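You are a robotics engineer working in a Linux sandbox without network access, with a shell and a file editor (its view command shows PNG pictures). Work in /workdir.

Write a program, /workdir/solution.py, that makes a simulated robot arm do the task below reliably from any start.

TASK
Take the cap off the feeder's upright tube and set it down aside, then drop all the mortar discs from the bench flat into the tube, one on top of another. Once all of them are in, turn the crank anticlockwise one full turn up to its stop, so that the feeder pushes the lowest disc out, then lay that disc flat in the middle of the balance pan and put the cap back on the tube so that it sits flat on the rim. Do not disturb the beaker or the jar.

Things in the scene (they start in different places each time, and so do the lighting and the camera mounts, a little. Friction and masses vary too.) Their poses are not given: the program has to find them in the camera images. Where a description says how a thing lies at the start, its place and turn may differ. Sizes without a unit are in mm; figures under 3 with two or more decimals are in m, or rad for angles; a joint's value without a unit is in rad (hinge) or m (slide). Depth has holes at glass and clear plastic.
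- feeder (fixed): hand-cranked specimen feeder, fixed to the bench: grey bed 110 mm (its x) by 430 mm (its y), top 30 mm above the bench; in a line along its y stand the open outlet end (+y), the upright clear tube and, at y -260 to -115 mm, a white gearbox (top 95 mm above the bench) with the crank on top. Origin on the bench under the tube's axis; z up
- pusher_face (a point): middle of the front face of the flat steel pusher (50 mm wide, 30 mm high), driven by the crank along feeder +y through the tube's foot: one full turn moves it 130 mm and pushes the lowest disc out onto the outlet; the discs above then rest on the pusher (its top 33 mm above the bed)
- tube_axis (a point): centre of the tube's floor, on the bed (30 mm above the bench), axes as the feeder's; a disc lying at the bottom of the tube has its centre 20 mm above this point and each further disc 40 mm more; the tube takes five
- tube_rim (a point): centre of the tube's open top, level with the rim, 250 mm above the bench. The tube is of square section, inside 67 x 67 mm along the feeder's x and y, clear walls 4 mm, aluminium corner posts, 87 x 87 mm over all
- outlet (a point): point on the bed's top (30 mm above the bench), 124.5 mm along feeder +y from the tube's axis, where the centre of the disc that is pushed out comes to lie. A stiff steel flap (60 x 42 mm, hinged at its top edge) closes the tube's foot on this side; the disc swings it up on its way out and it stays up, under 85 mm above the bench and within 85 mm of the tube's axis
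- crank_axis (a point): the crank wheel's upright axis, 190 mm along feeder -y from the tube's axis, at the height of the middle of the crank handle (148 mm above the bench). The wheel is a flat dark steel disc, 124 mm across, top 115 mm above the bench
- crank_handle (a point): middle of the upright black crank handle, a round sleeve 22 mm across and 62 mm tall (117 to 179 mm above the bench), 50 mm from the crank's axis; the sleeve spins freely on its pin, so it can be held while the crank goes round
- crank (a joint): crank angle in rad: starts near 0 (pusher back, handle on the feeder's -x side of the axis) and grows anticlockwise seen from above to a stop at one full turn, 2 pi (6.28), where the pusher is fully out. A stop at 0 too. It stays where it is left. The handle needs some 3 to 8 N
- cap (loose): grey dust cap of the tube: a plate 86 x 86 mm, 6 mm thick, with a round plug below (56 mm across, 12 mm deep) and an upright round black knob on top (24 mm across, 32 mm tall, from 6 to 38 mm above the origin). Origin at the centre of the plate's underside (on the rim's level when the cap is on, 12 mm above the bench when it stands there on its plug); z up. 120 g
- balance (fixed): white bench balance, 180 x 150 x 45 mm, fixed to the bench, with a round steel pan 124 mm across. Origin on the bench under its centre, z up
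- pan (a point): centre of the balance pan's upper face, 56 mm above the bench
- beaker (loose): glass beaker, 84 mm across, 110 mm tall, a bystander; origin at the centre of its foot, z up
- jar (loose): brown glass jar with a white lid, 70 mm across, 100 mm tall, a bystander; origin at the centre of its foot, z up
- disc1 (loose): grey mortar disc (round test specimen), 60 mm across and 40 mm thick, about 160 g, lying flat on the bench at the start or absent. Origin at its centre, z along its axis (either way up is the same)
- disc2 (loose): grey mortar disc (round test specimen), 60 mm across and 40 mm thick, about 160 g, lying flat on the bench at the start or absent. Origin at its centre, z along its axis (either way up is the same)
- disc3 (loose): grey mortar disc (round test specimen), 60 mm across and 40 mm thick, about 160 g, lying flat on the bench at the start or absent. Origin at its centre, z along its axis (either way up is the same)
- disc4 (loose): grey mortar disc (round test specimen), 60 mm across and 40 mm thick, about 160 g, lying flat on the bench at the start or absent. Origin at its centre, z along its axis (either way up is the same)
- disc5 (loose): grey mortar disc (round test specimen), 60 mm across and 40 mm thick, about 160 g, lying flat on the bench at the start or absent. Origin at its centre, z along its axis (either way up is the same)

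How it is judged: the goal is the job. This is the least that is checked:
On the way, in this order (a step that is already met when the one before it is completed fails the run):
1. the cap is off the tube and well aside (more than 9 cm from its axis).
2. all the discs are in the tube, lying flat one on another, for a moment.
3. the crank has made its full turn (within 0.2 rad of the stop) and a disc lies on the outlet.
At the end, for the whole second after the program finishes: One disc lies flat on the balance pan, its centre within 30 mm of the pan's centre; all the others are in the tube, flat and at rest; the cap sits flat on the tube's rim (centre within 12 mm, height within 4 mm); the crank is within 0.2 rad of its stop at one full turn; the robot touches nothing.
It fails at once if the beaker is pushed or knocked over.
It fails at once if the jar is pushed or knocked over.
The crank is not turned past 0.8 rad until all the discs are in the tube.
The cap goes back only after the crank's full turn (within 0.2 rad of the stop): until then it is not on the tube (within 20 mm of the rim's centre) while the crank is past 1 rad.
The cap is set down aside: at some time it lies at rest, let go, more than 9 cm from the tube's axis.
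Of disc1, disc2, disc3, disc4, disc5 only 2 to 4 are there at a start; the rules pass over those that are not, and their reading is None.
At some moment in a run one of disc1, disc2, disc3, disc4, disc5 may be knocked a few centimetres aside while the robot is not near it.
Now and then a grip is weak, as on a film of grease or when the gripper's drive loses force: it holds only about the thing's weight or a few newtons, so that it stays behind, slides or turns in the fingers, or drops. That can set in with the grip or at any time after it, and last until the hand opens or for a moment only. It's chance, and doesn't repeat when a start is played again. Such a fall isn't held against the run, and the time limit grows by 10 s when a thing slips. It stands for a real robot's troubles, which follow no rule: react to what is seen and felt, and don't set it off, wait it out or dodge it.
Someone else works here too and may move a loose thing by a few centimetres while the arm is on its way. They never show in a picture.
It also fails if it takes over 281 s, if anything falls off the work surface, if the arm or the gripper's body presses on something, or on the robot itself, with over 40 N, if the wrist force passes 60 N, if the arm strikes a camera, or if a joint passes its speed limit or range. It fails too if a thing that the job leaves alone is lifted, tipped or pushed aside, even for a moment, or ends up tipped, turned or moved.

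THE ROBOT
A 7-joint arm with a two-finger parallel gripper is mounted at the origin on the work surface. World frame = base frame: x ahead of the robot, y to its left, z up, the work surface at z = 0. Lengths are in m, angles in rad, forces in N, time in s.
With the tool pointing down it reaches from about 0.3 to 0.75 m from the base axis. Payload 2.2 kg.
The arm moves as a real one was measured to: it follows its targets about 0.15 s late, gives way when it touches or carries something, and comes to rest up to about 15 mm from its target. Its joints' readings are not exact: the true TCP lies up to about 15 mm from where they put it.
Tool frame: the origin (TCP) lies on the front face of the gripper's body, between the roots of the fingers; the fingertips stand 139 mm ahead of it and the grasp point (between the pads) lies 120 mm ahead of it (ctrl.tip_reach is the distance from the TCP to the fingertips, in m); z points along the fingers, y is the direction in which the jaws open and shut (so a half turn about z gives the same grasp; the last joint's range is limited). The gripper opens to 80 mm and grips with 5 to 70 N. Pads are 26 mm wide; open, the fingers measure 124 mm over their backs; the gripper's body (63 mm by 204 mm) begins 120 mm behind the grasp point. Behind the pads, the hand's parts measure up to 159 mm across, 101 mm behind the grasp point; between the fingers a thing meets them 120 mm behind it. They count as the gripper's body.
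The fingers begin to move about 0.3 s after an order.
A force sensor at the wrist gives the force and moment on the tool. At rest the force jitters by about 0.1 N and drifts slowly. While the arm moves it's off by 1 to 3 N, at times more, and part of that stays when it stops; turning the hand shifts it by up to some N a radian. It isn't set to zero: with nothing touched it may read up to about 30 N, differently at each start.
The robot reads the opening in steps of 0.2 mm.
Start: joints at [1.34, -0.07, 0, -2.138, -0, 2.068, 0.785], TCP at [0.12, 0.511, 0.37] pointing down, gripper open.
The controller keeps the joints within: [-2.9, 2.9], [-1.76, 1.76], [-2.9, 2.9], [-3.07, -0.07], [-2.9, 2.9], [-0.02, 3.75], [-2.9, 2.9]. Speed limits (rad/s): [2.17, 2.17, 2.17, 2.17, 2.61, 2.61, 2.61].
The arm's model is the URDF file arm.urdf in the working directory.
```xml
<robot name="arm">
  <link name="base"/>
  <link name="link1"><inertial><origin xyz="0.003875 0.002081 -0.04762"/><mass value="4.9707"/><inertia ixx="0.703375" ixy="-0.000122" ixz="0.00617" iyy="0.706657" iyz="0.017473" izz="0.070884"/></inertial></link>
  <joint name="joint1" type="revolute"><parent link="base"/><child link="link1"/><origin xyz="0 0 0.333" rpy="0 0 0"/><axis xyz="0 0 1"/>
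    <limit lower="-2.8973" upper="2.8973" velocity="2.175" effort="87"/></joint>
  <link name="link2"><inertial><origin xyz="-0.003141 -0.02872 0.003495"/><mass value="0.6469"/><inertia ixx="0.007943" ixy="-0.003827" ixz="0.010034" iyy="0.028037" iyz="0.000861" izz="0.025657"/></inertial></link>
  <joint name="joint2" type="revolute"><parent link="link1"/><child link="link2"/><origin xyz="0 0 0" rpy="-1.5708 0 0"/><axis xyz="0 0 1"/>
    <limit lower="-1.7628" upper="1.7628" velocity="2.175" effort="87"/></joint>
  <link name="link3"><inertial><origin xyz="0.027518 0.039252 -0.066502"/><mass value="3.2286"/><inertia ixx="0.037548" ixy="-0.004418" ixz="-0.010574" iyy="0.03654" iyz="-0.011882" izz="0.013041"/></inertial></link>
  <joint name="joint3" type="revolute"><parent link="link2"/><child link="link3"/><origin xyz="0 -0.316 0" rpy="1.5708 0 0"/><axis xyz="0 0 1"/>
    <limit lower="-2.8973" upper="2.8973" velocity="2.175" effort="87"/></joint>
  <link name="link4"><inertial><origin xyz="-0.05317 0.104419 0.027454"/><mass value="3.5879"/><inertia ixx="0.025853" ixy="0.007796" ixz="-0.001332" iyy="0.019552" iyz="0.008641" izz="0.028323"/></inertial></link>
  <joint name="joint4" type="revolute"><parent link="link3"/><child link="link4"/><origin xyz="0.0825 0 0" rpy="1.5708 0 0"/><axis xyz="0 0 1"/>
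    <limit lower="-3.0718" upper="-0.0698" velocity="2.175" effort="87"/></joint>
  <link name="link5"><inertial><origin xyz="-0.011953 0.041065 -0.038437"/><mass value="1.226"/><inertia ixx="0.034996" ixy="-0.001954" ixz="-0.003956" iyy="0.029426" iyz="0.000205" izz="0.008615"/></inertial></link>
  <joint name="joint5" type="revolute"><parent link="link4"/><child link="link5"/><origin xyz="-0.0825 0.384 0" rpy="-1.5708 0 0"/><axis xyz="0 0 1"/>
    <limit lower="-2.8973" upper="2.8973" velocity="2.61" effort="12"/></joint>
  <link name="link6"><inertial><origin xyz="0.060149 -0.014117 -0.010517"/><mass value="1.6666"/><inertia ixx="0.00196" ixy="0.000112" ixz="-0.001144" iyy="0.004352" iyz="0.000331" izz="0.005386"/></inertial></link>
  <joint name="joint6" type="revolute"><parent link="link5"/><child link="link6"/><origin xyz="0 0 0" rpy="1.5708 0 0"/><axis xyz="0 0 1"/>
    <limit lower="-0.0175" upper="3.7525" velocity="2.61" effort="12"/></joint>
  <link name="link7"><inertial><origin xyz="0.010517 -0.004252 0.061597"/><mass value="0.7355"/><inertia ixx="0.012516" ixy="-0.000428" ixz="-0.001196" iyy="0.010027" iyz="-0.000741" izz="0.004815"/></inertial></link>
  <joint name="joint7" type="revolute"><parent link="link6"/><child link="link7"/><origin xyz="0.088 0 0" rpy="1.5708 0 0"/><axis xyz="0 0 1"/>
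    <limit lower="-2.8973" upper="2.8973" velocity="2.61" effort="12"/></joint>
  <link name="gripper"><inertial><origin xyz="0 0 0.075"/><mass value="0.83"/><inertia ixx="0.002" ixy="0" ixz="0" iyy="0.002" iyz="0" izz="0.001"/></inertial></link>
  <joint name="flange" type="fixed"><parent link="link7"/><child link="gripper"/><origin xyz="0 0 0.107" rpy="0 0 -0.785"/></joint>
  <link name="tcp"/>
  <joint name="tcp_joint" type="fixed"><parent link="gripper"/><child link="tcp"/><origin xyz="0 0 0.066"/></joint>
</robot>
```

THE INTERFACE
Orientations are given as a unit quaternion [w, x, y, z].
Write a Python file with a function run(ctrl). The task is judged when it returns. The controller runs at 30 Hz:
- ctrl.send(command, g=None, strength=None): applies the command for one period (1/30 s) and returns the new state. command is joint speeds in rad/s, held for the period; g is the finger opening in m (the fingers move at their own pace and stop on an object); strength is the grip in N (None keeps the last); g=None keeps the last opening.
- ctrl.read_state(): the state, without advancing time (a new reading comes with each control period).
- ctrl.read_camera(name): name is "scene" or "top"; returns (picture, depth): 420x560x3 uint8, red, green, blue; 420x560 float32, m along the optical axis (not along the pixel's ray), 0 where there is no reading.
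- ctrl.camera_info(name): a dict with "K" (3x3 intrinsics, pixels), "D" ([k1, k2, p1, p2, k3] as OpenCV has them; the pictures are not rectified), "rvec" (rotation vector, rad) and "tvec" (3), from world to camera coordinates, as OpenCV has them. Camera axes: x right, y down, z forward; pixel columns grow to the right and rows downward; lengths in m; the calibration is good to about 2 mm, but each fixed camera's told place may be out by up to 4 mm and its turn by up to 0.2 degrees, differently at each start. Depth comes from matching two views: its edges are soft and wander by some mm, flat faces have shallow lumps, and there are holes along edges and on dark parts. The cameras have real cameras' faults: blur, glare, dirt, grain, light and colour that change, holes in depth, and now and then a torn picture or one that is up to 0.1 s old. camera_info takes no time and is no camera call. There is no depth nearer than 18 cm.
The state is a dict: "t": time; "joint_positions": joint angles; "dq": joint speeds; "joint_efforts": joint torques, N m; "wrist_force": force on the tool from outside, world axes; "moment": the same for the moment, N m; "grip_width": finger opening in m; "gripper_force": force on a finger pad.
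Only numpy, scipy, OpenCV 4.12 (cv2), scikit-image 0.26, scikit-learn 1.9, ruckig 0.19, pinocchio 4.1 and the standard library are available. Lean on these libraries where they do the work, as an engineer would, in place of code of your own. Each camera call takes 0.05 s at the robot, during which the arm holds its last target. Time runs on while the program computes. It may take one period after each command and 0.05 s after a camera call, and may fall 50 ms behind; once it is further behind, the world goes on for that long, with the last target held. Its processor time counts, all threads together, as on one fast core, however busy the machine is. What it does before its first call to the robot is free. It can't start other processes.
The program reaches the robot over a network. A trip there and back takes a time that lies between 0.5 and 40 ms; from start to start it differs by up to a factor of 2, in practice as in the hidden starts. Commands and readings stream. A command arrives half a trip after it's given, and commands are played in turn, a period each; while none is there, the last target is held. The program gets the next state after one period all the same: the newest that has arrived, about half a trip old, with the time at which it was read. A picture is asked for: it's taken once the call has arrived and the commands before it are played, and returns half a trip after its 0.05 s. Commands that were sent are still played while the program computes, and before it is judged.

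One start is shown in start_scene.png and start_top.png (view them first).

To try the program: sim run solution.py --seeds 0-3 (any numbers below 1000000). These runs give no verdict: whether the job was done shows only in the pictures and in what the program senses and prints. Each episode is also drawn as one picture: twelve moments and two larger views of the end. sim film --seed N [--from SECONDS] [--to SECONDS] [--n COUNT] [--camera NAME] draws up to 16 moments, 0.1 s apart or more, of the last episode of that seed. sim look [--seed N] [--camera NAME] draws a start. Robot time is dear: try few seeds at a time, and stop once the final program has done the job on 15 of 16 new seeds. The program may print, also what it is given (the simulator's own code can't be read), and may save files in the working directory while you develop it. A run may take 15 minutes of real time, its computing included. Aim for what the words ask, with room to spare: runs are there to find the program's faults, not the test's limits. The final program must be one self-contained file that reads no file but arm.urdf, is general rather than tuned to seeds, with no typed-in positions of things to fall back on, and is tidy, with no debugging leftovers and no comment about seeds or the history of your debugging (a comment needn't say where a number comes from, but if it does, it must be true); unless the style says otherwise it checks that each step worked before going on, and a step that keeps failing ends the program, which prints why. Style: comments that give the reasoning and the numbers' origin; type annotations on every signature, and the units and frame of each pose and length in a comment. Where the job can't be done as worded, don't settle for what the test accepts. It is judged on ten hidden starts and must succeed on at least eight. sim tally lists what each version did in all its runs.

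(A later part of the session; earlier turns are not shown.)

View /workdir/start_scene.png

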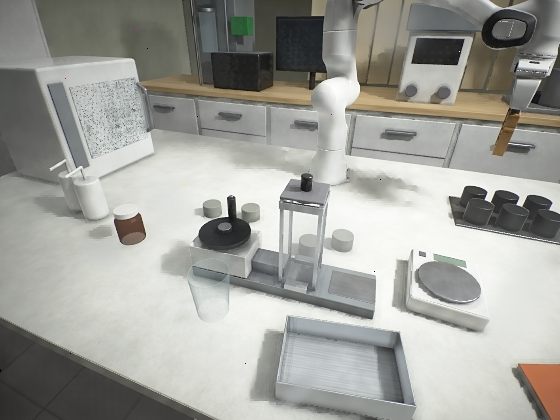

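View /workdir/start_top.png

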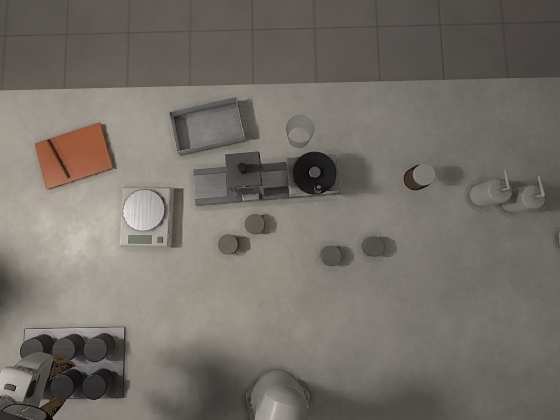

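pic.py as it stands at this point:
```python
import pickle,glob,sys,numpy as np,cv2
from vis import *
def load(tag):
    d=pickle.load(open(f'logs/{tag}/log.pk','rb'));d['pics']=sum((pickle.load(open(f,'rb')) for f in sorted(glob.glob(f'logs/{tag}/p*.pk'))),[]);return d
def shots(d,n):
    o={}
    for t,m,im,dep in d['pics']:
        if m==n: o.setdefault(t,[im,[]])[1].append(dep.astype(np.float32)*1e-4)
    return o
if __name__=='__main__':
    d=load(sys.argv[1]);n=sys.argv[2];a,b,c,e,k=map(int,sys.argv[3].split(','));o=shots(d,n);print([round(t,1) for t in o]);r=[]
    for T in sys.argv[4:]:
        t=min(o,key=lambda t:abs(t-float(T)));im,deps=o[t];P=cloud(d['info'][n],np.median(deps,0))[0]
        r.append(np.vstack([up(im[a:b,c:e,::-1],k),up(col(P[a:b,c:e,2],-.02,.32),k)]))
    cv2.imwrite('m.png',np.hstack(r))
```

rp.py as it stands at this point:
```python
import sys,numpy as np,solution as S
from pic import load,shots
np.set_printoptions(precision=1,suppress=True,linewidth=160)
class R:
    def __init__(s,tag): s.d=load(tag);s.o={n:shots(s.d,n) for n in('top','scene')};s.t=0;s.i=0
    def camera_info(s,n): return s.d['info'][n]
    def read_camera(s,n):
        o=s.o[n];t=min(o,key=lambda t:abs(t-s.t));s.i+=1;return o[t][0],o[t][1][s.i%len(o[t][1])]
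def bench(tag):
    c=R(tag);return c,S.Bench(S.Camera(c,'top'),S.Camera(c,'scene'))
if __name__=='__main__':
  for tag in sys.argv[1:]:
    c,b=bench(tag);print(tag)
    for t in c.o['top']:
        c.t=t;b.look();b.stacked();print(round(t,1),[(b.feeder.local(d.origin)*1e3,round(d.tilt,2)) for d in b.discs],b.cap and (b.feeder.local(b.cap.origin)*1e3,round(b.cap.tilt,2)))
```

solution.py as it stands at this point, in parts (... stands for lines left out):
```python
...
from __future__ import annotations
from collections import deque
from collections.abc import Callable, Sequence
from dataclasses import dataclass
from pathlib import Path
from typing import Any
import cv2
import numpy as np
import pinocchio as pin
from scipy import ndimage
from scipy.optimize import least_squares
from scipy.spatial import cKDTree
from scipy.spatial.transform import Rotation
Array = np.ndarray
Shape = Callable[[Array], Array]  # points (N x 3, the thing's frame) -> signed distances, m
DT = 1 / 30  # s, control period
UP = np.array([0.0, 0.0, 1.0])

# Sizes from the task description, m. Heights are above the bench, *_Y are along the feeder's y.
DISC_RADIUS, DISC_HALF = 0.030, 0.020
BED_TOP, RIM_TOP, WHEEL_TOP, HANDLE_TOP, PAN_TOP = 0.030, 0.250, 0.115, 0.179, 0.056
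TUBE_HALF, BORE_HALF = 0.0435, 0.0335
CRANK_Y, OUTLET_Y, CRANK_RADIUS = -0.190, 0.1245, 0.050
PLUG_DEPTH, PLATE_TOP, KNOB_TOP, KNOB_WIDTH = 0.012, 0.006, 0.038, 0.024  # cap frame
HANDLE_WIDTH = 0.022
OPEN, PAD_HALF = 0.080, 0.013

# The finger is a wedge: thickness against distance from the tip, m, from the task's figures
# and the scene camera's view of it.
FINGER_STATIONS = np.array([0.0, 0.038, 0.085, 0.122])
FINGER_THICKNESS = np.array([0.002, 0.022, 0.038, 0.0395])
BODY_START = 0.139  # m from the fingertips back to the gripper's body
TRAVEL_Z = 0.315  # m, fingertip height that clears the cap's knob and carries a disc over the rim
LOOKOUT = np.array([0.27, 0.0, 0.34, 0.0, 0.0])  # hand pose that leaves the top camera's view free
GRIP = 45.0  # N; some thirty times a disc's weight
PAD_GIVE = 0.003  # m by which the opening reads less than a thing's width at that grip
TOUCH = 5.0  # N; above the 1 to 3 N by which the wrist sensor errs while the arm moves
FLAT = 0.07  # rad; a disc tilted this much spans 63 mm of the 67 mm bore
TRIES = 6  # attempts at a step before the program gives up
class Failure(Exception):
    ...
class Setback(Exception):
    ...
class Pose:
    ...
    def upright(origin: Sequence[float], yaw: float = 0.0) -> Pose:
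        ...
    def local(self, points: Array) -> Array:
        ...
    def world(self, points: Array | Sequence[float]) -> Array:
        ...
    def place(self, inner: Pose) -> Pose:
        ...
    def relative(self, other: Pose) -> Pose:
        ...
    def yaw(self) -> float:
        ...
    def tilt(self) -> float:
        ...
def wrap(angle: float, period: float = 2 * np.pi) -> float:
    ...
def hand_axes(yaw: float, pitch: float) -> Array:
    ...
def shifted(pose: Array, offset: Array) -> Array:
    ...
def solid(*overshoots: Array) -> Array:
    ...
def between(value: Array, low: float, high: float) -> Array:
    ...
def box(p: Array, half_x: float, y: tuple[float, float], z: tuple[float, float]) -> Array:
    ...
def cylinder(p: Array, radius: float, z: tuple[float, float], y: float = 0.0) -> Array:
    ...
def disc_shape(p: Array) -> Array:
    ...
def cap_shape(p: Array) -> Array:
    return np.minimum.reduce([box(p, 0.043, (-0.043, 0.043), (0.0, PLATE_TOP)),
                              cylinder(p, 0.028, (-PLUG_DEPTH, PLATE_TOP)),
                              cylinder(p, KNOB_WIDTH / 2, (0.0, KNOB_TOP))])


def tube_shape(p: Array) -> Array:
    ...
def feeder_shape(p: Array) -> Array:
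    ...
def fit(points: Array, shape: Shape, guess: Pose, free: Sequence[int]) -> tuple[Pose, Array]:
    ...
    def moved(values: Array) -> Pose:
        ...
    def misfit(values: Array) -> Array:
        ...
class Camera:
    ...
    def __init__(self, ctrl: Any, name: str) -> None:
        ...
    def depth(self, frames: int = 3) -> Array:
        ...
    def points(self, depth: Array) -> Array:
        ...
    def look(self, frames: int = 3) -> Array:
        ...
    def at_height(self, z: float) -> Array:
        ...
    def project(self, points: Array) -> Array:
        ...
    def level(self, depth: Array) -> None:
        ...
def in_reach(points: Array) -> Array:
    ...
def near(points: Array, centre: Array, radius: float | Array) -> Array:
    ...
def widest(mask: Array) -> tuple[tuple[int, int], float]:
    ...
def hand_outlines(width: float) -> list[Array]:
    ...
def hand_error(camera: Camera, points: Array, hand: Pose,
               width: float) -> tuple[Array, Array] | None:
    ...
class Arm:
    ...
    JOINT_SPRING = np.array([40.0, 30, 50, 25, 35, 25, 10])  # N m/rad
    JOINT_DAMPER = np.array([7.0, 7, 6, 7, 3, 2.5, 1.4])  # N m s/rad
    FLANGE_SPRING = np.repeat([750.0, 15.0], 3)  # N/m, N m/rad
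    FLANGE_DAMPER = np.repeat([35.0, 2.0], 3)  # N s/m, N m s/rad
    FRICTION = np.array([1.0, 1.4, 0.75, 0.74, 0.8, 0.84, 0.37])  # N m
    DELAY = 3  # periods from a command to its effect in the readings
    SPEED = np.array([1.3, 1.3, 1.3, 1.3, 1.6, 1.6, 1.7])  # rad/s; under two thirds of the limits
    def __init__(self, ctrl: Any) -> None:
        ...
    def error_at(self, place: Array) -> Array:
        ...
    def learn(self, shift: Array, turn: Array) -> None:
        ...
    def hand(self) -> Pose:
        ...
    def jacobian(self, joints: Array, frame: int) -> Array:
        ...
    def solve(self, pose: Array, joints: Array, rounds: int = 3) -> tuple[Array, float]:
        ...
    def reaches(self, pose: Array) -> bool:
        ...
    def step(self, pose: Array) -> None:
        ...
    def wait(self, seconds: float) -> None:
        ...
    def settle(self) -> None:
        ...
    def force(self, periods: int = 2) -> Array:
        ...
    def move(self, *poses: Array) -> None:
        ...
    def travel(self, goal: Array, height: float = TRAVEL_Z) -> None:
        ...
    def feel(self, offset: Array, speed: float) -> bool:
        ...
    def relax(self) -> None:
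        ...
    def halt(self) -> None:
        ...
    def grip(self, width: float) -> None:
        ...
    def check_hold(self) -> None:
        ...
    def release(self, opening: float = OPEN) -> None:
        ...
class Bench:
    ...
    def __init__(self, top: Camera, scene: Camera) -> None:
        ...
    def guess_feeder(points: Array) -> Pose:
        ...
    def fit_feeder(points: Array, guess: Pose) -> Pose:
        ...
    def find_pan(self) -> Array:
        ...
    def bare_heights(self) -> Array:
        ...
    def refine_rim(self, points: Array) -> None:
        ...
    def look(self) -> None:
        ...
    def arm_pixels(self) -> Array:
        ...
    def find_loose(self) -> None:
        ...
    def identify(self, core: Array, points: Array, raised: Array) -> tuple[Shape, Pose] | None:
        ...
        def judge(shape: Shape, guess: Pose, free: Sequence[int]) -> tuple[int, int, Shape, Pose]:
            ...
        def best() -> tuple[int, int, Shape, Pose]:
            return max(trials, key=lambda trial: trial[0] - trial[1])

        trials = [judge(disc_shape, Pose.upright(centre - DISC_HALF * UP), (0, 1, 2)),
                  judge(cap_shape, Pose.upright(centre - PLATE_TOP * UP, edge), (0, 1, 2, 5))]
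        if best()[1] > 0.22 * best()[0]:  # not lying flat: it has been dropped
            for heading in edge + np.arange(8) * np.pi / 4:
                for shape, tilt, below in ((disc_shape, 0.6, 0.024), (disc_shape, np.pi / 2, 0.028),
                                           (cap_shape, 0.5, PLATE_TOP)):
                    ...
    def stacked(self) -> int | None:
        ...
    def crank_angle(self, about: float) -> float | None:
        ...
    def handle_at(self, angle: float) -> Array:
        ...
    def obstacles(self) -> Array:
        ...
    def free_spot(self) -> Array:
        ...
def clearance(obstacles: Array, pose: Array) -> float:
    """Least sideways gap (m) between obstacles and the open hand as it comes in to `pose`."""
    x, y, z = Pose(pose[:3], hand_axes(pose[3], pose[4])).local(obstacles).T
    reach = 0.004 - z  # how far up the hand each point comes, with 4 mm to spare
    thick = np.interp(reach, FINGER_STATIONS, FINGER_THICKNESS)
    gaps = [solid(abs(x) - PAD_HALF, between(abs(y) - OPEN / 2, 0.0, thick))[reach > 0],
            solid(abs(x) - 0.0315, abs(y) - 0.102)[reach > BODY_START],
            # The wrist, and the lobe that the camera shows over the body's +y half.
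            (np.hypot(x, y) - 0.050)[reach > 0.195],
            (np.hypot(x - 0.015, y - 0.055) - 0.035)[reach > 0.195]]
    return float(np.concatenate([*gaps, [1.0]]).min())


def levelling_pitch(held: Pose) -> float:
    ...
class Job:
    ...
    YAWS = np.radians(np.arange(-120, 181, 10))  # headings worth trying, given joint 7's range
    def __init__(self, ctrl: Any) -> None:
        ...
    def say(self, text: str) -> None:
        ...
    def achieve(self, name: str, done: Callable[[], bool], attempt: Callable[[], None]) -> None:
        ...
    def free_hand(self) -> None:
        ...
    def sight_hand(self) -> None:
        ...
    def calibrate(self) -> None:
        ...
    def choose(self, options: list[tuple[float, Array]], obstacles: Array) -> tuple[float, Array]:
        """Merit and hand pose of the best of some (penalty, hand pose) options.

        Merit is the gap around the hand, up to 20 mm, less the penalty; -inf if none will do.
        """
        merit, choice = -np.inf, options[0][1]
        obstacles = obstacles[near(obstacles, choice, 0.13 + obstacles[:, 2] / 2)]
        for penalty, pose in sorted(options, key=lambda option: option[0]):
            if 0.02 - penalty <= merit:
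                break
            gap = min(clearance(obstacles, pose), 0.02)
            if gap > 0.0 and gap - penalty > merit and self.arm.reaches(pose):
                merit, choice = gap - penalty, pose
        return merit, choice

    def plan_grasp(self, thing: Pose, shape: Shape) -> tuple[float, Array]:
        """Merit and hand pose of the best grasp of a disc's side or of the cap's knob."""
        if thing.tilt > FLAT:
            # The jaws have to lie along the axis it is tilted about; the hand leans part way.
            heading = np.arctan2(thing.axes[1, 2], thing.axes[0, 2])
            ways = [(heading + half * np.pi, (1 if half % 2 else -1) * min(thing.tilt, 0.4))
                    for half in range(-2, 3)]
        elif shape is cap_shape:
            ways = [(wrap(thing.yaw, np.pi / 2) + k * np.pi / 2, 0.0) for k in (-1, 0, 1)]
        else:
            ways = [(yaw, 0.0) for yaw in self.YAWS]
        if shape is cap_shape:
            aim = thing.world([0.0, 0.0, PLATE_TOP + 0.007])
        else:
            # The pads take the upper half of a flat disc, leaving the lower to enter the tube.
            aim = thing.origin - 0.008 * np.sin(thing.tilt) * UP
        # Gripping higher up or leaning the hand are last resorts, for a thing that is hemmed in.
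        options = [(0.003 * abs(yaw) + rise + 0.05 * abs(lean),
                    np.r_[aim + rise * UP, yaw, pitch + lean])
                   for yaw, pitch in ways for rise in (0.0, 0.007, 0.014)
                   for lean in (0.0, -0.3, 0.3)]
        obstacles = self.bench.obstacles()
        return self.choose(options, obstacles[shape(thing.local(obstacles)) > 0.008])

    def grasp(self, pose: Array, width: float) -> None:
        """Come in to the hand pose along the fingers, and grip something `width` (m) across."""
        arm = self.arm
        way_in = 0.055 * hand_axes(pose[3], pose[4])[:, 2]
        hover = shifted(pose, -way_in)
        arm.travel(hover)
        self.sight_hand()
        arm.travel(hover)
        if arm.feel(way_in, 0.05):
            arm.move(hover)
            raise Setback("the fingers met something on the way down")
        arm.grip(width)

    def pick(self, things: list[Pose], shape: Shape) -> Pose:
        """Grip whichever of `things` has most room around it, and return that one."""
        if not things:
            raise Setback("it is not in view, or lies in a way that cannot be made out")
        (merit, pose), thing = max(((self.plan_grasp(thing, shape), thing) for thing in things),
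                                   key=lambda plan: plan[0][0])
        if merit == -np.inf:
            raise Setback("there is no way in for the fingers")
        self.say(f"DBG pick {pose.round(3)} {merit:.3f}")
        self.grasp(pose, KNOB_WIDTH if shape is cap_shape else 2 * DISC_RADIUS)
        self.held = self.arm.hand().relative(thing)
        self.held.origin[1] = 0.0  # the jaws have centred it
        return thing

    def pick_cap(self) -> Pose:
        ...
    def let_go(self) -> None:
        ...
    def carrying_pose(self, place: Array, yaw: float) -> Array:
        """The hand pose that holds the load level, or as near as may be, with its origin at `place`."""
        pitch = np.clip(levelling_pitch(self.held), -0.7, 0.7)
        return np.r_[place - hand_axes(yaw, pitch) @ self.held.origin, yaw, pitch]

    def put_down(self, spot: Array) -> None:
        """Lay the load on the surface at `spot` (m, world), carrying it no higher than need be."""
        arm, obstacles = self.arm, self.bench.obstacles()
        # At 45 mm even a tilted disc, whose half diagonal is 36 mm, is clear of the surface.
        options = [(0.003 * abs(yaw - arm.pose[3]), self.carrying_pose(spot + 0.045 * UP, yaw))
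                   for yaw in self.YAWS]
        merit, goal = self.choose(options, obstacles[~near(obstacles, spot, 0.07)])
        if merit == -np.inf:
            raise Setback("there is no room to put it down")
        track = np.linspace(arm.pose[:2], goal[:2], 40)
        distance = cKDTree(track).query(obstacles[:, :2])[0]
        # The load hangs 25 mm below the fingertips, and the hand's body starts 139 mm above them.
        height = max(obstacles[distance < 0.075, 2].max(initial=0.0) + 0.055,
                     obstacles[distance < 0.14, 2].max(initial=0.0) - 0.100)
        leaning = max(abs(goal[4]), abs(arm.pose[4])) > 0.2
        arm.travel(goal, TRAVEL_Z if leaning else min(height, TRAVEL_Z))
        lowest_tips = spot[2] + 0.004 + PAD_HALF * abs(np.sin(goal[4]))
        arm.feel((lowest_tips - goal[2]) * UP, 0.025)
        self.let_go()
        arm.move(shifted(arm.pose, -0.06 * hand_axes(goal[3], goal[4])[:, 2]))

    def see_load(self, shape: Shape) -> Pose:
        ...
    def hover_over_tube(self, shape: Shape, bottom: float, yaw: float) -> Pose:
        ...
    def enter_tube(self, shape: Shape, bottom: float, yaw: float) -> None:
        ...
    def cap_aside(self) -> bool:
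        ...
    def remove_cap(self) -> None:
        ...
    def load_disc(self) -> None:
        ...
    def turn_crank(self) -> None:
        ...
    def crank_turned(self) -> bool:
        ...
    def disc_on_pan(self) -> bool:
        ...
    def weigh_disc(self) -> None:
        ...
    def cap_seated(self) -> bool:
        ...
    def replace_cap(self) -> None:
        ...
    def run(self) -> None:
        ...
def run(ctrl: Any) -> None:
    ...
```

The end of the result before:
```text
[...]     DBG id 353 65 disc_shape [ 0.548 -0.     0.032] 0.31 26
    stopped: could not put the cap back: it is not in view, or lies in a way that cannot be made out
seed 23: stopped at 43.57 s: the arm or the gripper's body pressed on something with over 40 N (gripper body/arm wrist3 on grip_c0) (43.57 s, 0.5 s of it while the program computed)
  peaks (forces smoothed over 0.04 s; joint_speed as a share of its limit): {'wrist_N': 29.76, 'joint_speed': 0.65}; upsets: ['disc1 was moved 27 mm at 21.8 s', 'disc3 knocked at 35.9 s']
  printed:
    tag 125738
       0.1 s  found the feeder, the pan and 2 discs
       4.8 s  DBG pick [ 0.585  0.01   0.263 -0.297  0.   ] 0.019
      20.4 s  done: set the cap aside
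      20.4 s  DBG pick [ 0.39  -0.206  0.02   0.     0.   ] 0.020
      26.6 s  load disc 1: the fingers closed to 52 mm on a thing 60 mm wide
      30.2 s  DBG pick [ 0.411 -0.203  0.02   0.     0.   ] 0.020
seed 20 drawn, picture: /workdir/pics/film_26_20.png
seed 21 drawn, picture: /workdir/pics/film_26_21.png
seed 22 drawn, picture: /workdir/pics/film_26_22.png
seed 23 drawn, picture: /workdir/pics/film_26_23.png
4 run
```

```bash
cd /workdir; python3 pic.py 121816 top 130,290,190,340,4 171; cp m.png a.png; python3 pic.py 121816 scene 170,330,270,420,4 176; cp m.png b.png;  python3 pic.py 120624 top 130,290,190,340,4 213; python3 -c "
import cv2,numpy as np
cv2.imwrite('m.png',np.hstack([cv2.imread(f) for f in('a.png','b.png','m.png')]))"; sim film --seed 23 --from 38 --to 43.6 --n 4
```

View /workdir/m.png

View /workdir/pics/film_26_23.png

```text
[0, 22.1, 40.1, 59.0, 73.3, 90.8, 107.0, 123.4, 139.3, 156.3, 170.5, 171.4, 172.6, 173.5, 185.9, 187.0]
[0, 5.1, 6.3, 18.6, 25.2, 43.5, 50.7, 52.7, 55.5, 62.5, 76.2, 84.0, 86.4, 93.8, 100.6, 102.7, 110.1, 127.4, 143.7, 159.4, 177.4]
[0, 22.2, 42.6, 62.5, 75.8, 93.3, 110.7, 130.2, 146.2, 163.0, 181.4, 198.5, 212.6, 213.5, 214.4, 215.2, 216.0, 216.9]
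picture: /workdir/pics/part_0_23.png
```

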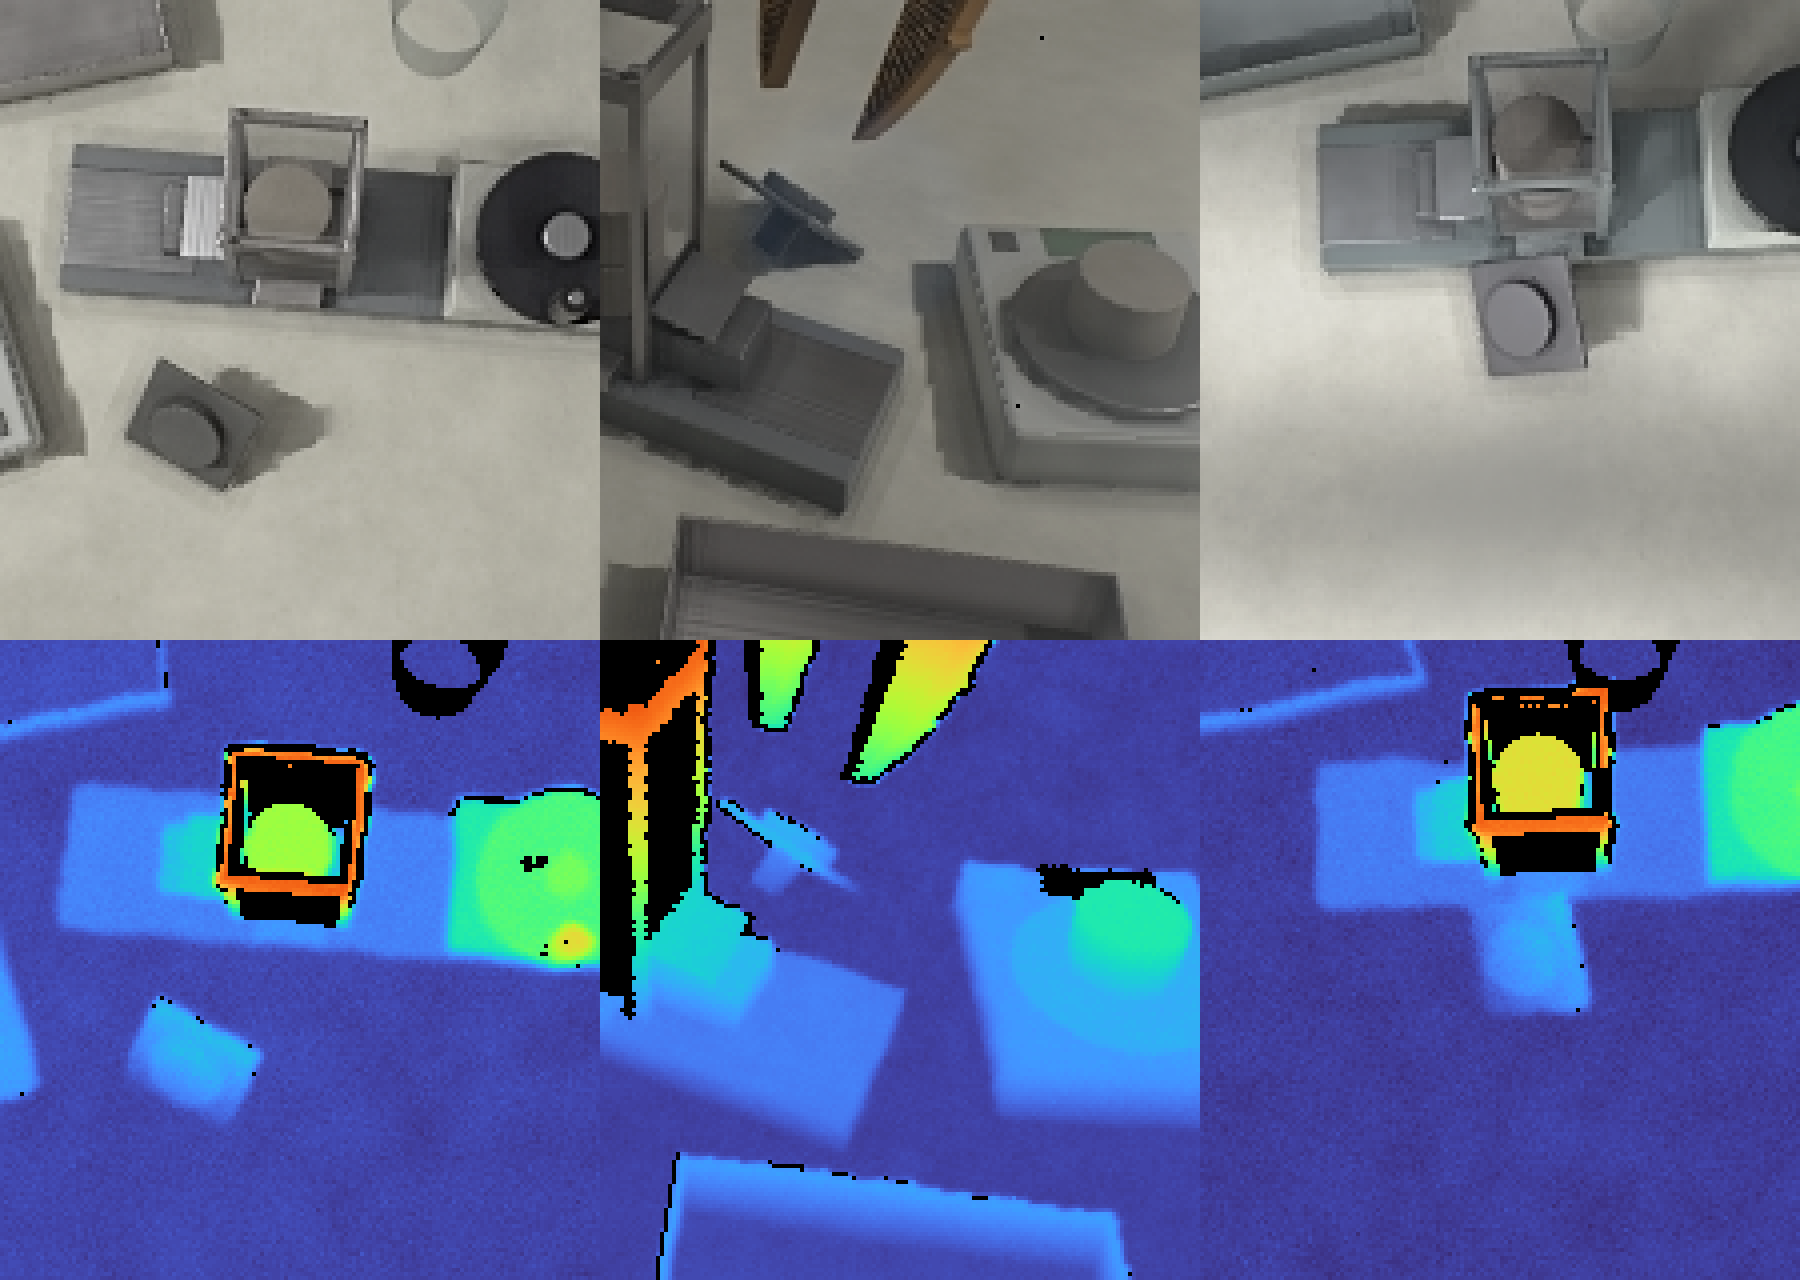

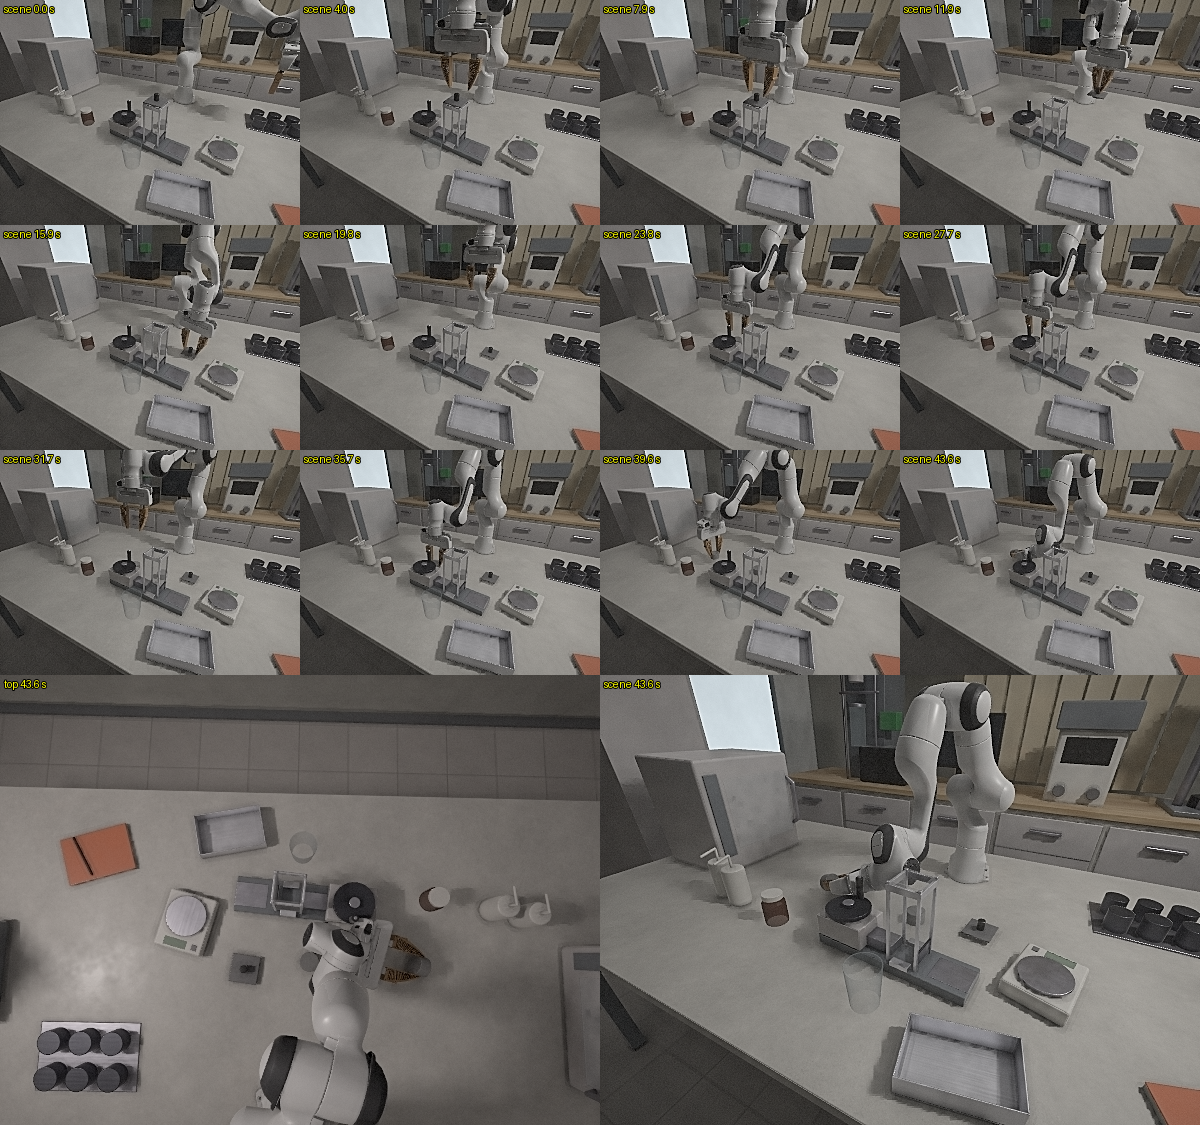

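```bash
cd /workdir; python3 - <<'E'
s=open('solution.py').read()
def rep(a,b):
    global s
    assert s.count(a)==1,(s.count(a),a)
    s=s.replace(a,b)
def between(a,b,new):
    global s
    i=s.index(a);j=s.index(b,i);s=s[:i]+new+s[j:]
rep("HANDLE_WIDTH = 0.022","PLUG_WIDTH, HANDLE_WIDTH = 0.056, 0.022")
rep("cylinder(p, 0.028, (-PLUG_DEPTH","cylinder(p, PLUG_WIDTH / 2, (-PLUG_DEPTH")
rep('''                for shape, tilt, below in ((disc_shape, 0.6, 0.024), (disc_shape, np.pi / 2, 0.028),
                                           (cap_shape, 0.5, PLATE_TOP)):''','''                # Leaning or on its side; leaning, or upside down on its knob and one edge.
                for shape, tilt, below in ((disc_shape, 0.6, 0.024), (disc_shape, np.pi / 2, 0.028),
                                           (cap_shape, 0.5, PLATE_TOP), (cap_shape, 2.45, 0.010)):''')
rep('''            (np.hypot(x - 0.015, y - 0.055) - 0.035)[reach > 0.195]]''','''            (np.hypot(x - 0.015, y - 0.055) - 0.035)[reach > 0.195],
            # The forearm's end, 88 mm off the tool's axis, to whichever side it is turned.
            (np.hypot(x, y) - 0.150)[reach > 0.26]]''')
rep("0.13 + obstacles[:, 2] / 2","0.13 + obstacles[:, 2]")
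between("    def plan_grasp","    def grasp(self",'''    def plan_grasp(self, thing: Pose, shape: Shape) -> tuple[float, Array]:
        """Merit and hand pose of the best grasp of a disc or the cap."""
        # For a tilted thing the jaws lie along the axis it is tilted about, so that the hand's
        # pitch can right it; the hand leans the way the thing does, to share out the turn.
        heading = np.arctan2(thing.axes[1, 2], thing.axes[0, 2])
        lean = min(thing.tilt, 0.4)
        if shape is disc_shape:
            # The pads take the upper half of a flat disc, leaving the lower to enter the tube.
            aim = thing.origin - 0.008 * np.sin(thing.tilt) * UP
        elif thing.tilt < np.pi / 2:
            aim = thing.world([0.0, 0.0, PLATE_TOP + 0.007 + PAD_HALF * np.sin(thing.tilt - lean)])
        else:
            # Upside down, the cap hides its knob and its plate is wider than the jaws. The fingers
            # come down the plate's slope to the plug: their near corner goes 3 mm off the plate
            # and 5 mm past the plug's middle.
            lean = float(np.clip(thing.tilt - np.pi / 2 - 0.25, 0.0, 0.6))
            aim = (thing.world([0.0, 0.0, -0.003])
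                   + 0.005 * hand_axes(heading, np.pi / 2 - thing.tilt)[:, 2]
                   - PAD_HALF * hand_axes(heading, -lean)[:, 0])
        if thing.tilt > FLAT:
            ways = [(heading + half * np.pi, lean if half % 2 else -lean) for half in range(-2, 3)]
        elif shape is cap_shape:  # square to the plate, so that it goes back square to the tube
            ways = [(wrap(thing.yaw, np.pi / 2) + k * np.pi / 2, 0.0) for k in (-1, 0, 1)]
        else:
            ways = [(yaw, 0.0) for yaw in self.YAWS]
        # Gripping higher up or leaning further are last resorts, for a thing that is hemmed in.
        shifts = [(0.0, 0.0)] if shape is cap_shape and thing.tilt > np.pi / 2 else [
            (rise, more) for rise in (0.0, 0.006, 0.012) for more in (0.0, -0.3, 0.3)]
        options = [(0.003 * abs(yaw) + rise + 0.05 * abs(more),
                    np.r_[aim + rise * UP, yaw, pitch + more])
                   for yaw, pitch in ways for rise, more in shifts]
        obstacles = self.bench.obstacles()
        return self.choose(options, obstacles[shape(thing.local(obstacles)) > 0.008])

''')
rep('''        self.grasp(pose, KNOB_WIDTH if shape is cap_shape else 2 * DISC_RADIUS)
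''','''        cap_part = KNOB_WIDTH if thing.tilt < np.pi / 2 else PLUG_WIDTH
        self.grasp(pose, cap_part if shape is cap_shape else 2 * DISC_RADIUS)
''')
rep('''        # At 45 mm even a tilted disc, whose half diagonal is 36 mm, is clear of the surface.
        options = [(0.003 * abs(yaw - arm.pose[3]), self.carrying_pose(spot + 0.045 * UP, yaw))
                   for yaw in self.YAWS]
''','''        # A load that the hand cannot quite level stands taller, and drops flat when let go.
        askew = np.clip(abs(levelling_pitch(self.held)) - MAX_PITCH, 0.0, np.pi / 2)
        place = spot + (0.035 + 0.035 * np.sin(askew)) * UP
        options = [(0.003 * abs(yaw - arm.pose[3]), self.carrying_pose(place, yaw))
                   for yaw in self.YAWS]
''')
rep("np.clip(levelling_pitch(self.held), -0.7, 0.7)","np.clip(levelling_pitch(self.held), -MAX_PITCH, MAX_PITCH)")
rep("TRIES = 6","MAX_PITCH = 0.7  # rad; leaning this far at the bench, the wrist is still 0.2 m above it\nTRIES = 6")
open('solution.py','w').write(s)
E
cat > fault2.txt <<'E'

_J=Job
class Job(_J):
    def run(self):
        b=self.bench;arm=self.arm;self.calibrate();self.achieve('aside',self.cap_aside,self.remove_cap)
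        sp=b.free_spot();self.pick_cap()
        p=b.feeder.world([-.052,0.01,.29]);arm.travel(np.r_[p,0,0]);self.let_go();arm.travel(LOOKOUT);b.look()
        self.achieve('cap back',self.cap_seated,self.replace_cap)
E
export OMP_NUM_THREADS=1 OPENBLAS_NUM_THREADS=1; python3 rp.py 121816 120624 | grep -E 'id .*(cap|0.5)'| tail -14
cat solution.py fault2.txt wrap.txt > devf.py; sim run devf.py --seeds 21-24 | grep -v -E 'DBG (hand|learn|stack|crank seen)'
```

```text
DBG id 571 37 cap_shape [0.5 0.1 0. ] 2.36 34
DBG id 581 45 cap_shape [0.5 0.1 0. ] 2.36 34
DBG id 579 54 cap_shape [0.5 0.1 0. ] 2.36 34
DBG id 572 49 cap_shape [0.5 0.1 0. ] 2.36 34
DBG id 564 60 cap_shape [0.5 0.1 0. ] 2.37 34
DBG id 552 57 cap_shape [0.5 0.1 0. ] 2.35 34
DBG id 686 37 cap_shape [0.5 0.  0. ] 2.56 34
DBG id 686 38 cap_shape [0.5 0.  0. ] 2.55 34
DBG id 701 37 cap_shape [0.5 0.  0. ] 2.56 34
DBG id 697 40 cap_shape [0.5 0.  0. ] 2.56 34
DBG id 680 46 cap_shape [0.5 0.  0. ] 2.55 34
DBG id 677 41 cap_shape [0.5 0.  0. ] 2.55 34
seed 21: ran (75.63 s, 1.94 s of it while the program computed)
  peaks (forces smoothed over 0.04 s; joint_speed as a share of its limit): {'wrist_N': 7.5, 'joint_speed': 0.63}; upsets: ['disc3 knocked at 45.4 s']
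  printed:
    tag 121816
       5.2 s  DBG pick [ 0.62  -0.008  0.263 -0.113  0.   ] 0.020
      21.7 s  done: aside
      21.7 s  DBG pick [ 0.406 -0.313  0.025 -0.113  0.   ] 0.020
    DBG id 653 169 cap_shape [0.461 0.083 0.028] 0.37 34
    DBG id 185 113 disc_shape [0.411 0.107 0.012] 1.5 34
      36.6 s  DBG pick [ 0.466  0.082  0.04  -0.127 -0.072] 0.005
      56.0 s  DBG pick [ 0.37  -0.35   0.025 -0.124  0.   ] 0.020
      67.8 s  DBG held [-1.1 -1.3  9.5] rim [-0.5  0.9 33.9] tilt [ 0.6 -0.1] n 534 0.99
      70.0 s  DBG enter True 11.5 F [-2.1  0.1  4.9]
      73.9 s  done: cap back
seed 22: ran (44.36 s, 5.49 s of it while the program computed)
  peaks (forces smoothed over 0.04 s; joint_speed as a share of its limit): {'wrist_N': 10.7, 'joint_speed': 0.54}
  printed:
    tag 120624
       5.9 s  DBG pick [ 0.644 -0.008  0.263 -0.065  0.   ] 0.020
      21.3 s  done: aside
      21.3 s  DBG pick [0.333 0.204 0.026 0.083 0.   ] 0.020
    DBG id 612 64 cap_shape [0.523 0.004 0.033] 2.35 34
      35.3 s  cap back: there is no way in for the fingers
    DBG id 604 68 cap_shape [0.523 0.003 0.034] 2.37 34
      36.4 s  cap back: there is no way in for the fingers
    DBG id 607 72 cap_shape [0.523 0.004 0.033] 2.35 34
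      37.5 s  cap back: there is no way in for the fingers
    DBG id 618 59 cap_shape [0.523 0.004 0.034] 2.36 34
      38.6 s  cap back: there is no way in for the fingers
    DBG id 601 70 cap_shape [0.524 0.004 0.034] 2.35 34
      39.7 s  cap back: there is no way in for the fingers
    DBG id 626 57 cap_shape [0.524 0.004 0.033] 2.37 34
      40.9 s  cap back: there is no way in for the fingers
    DBG id 610 75 cap_shape [0.524 0.004 0.034] 2.37 34
    stopped: could not cap back: there is no way in for the fingers
seed 23: ran (37.58 s, 0.61 s of it while the program computed)
  peaks (forces smoothed over 0.04 s; joint_speed as a share of its limit): {'wrist_N': 9.6, 'joint_speed': 0.61}; upsets: ['disc3 knocked at 34.0 s']
  printed:
    tag 125738
       4.7 s  DBG pick [0.585 0.009 0.263 0.045 0.   ] 0.020
      19.5 s  done: aside
      19.5 s  DBG pick [ 0.365  0.146  0.025 -0.131  0.   ] 0.020
      32.6 s  cap back: it is not in view, or lies in a way that cannot be made out
      33.1 s  cap back: it is not in view, or lies in a way that cannot be made out
      33.8 s  cap back: it is not in view, or lies in a way that cannot be made out
      34.2 s  cap back: it is not in view, or lies in a way that cannot be made out
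      34.7 s  cap back: it is not in view, or lies in a way that cannot be made out
      35.2 s  cap back: it is not in view, or lies in a way that cannot be made out
    stopped: could not cap back: it is not in view, or lies in a way that cannot be made out
seed 24: ran (43.73 s, 4.99 s of it while the program computed)
  peaks (forces smoothed over 0.04 s; joint_speed as a share of its limit): {'wrist_N': 9.28, 'joint_speed': 0.65}; upsets: ['disc3 knocked at 30.7 s']
  printed:
    tag 122883
       4.4 s  DBG pick [0.543 0.033 0.263 0.113 0.   ] 0.020
      20.5 s  done: aside
      20.5 s  DBG pick [0.333 0.342 0.025 0.076 0.   ] 0.020
    DBG id 557 44 cap_shape [0.424 0.053 0.035] 2.34 34
      34.9 s  cap back: there is no way in for the fingers
    DBG id 534 63 cap_shape [0.424 0.053 0.034] 2.33 34
      35.9 s  cap back: there is no way in for the fingers
    DBG id 537 56 cap_shape [0.425 0.053 0.034] 2.31 34
      36.9 s  cap back: there is no way in for the fingers
    DBG id 537 61 cap_shape [0.424 0.052 0.035] 2.33 34
      38.1 s  cap back: there is no way in for the fingers
    DBG id 545 59 cap_shape [0.424 0.052 0.035] 2.34 34
      39.3 s  cap back: there is no way in for the fingers
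    DBG id 543 49 cap_shape [0.423 0.053 0.033] 2.31 34
      40.4 s  cap back: there is no way in for the fingers
    DBG id 546 52 cap_shape [0.424 0.053 0.034] 2.33 34
    stopped: could not cap back: there is no way in for the fingers
seed 21 drawn, picture: /workdir/pics/film_30_21.png
seed 22 drawn, picture: /workdir/pics/film_30_22.png
seed 23 drawn, picture: /workdir/pics/film_30_23.png
seed 24 drawn, picture: /workdir/pics/film_30_24.png
4 run
```

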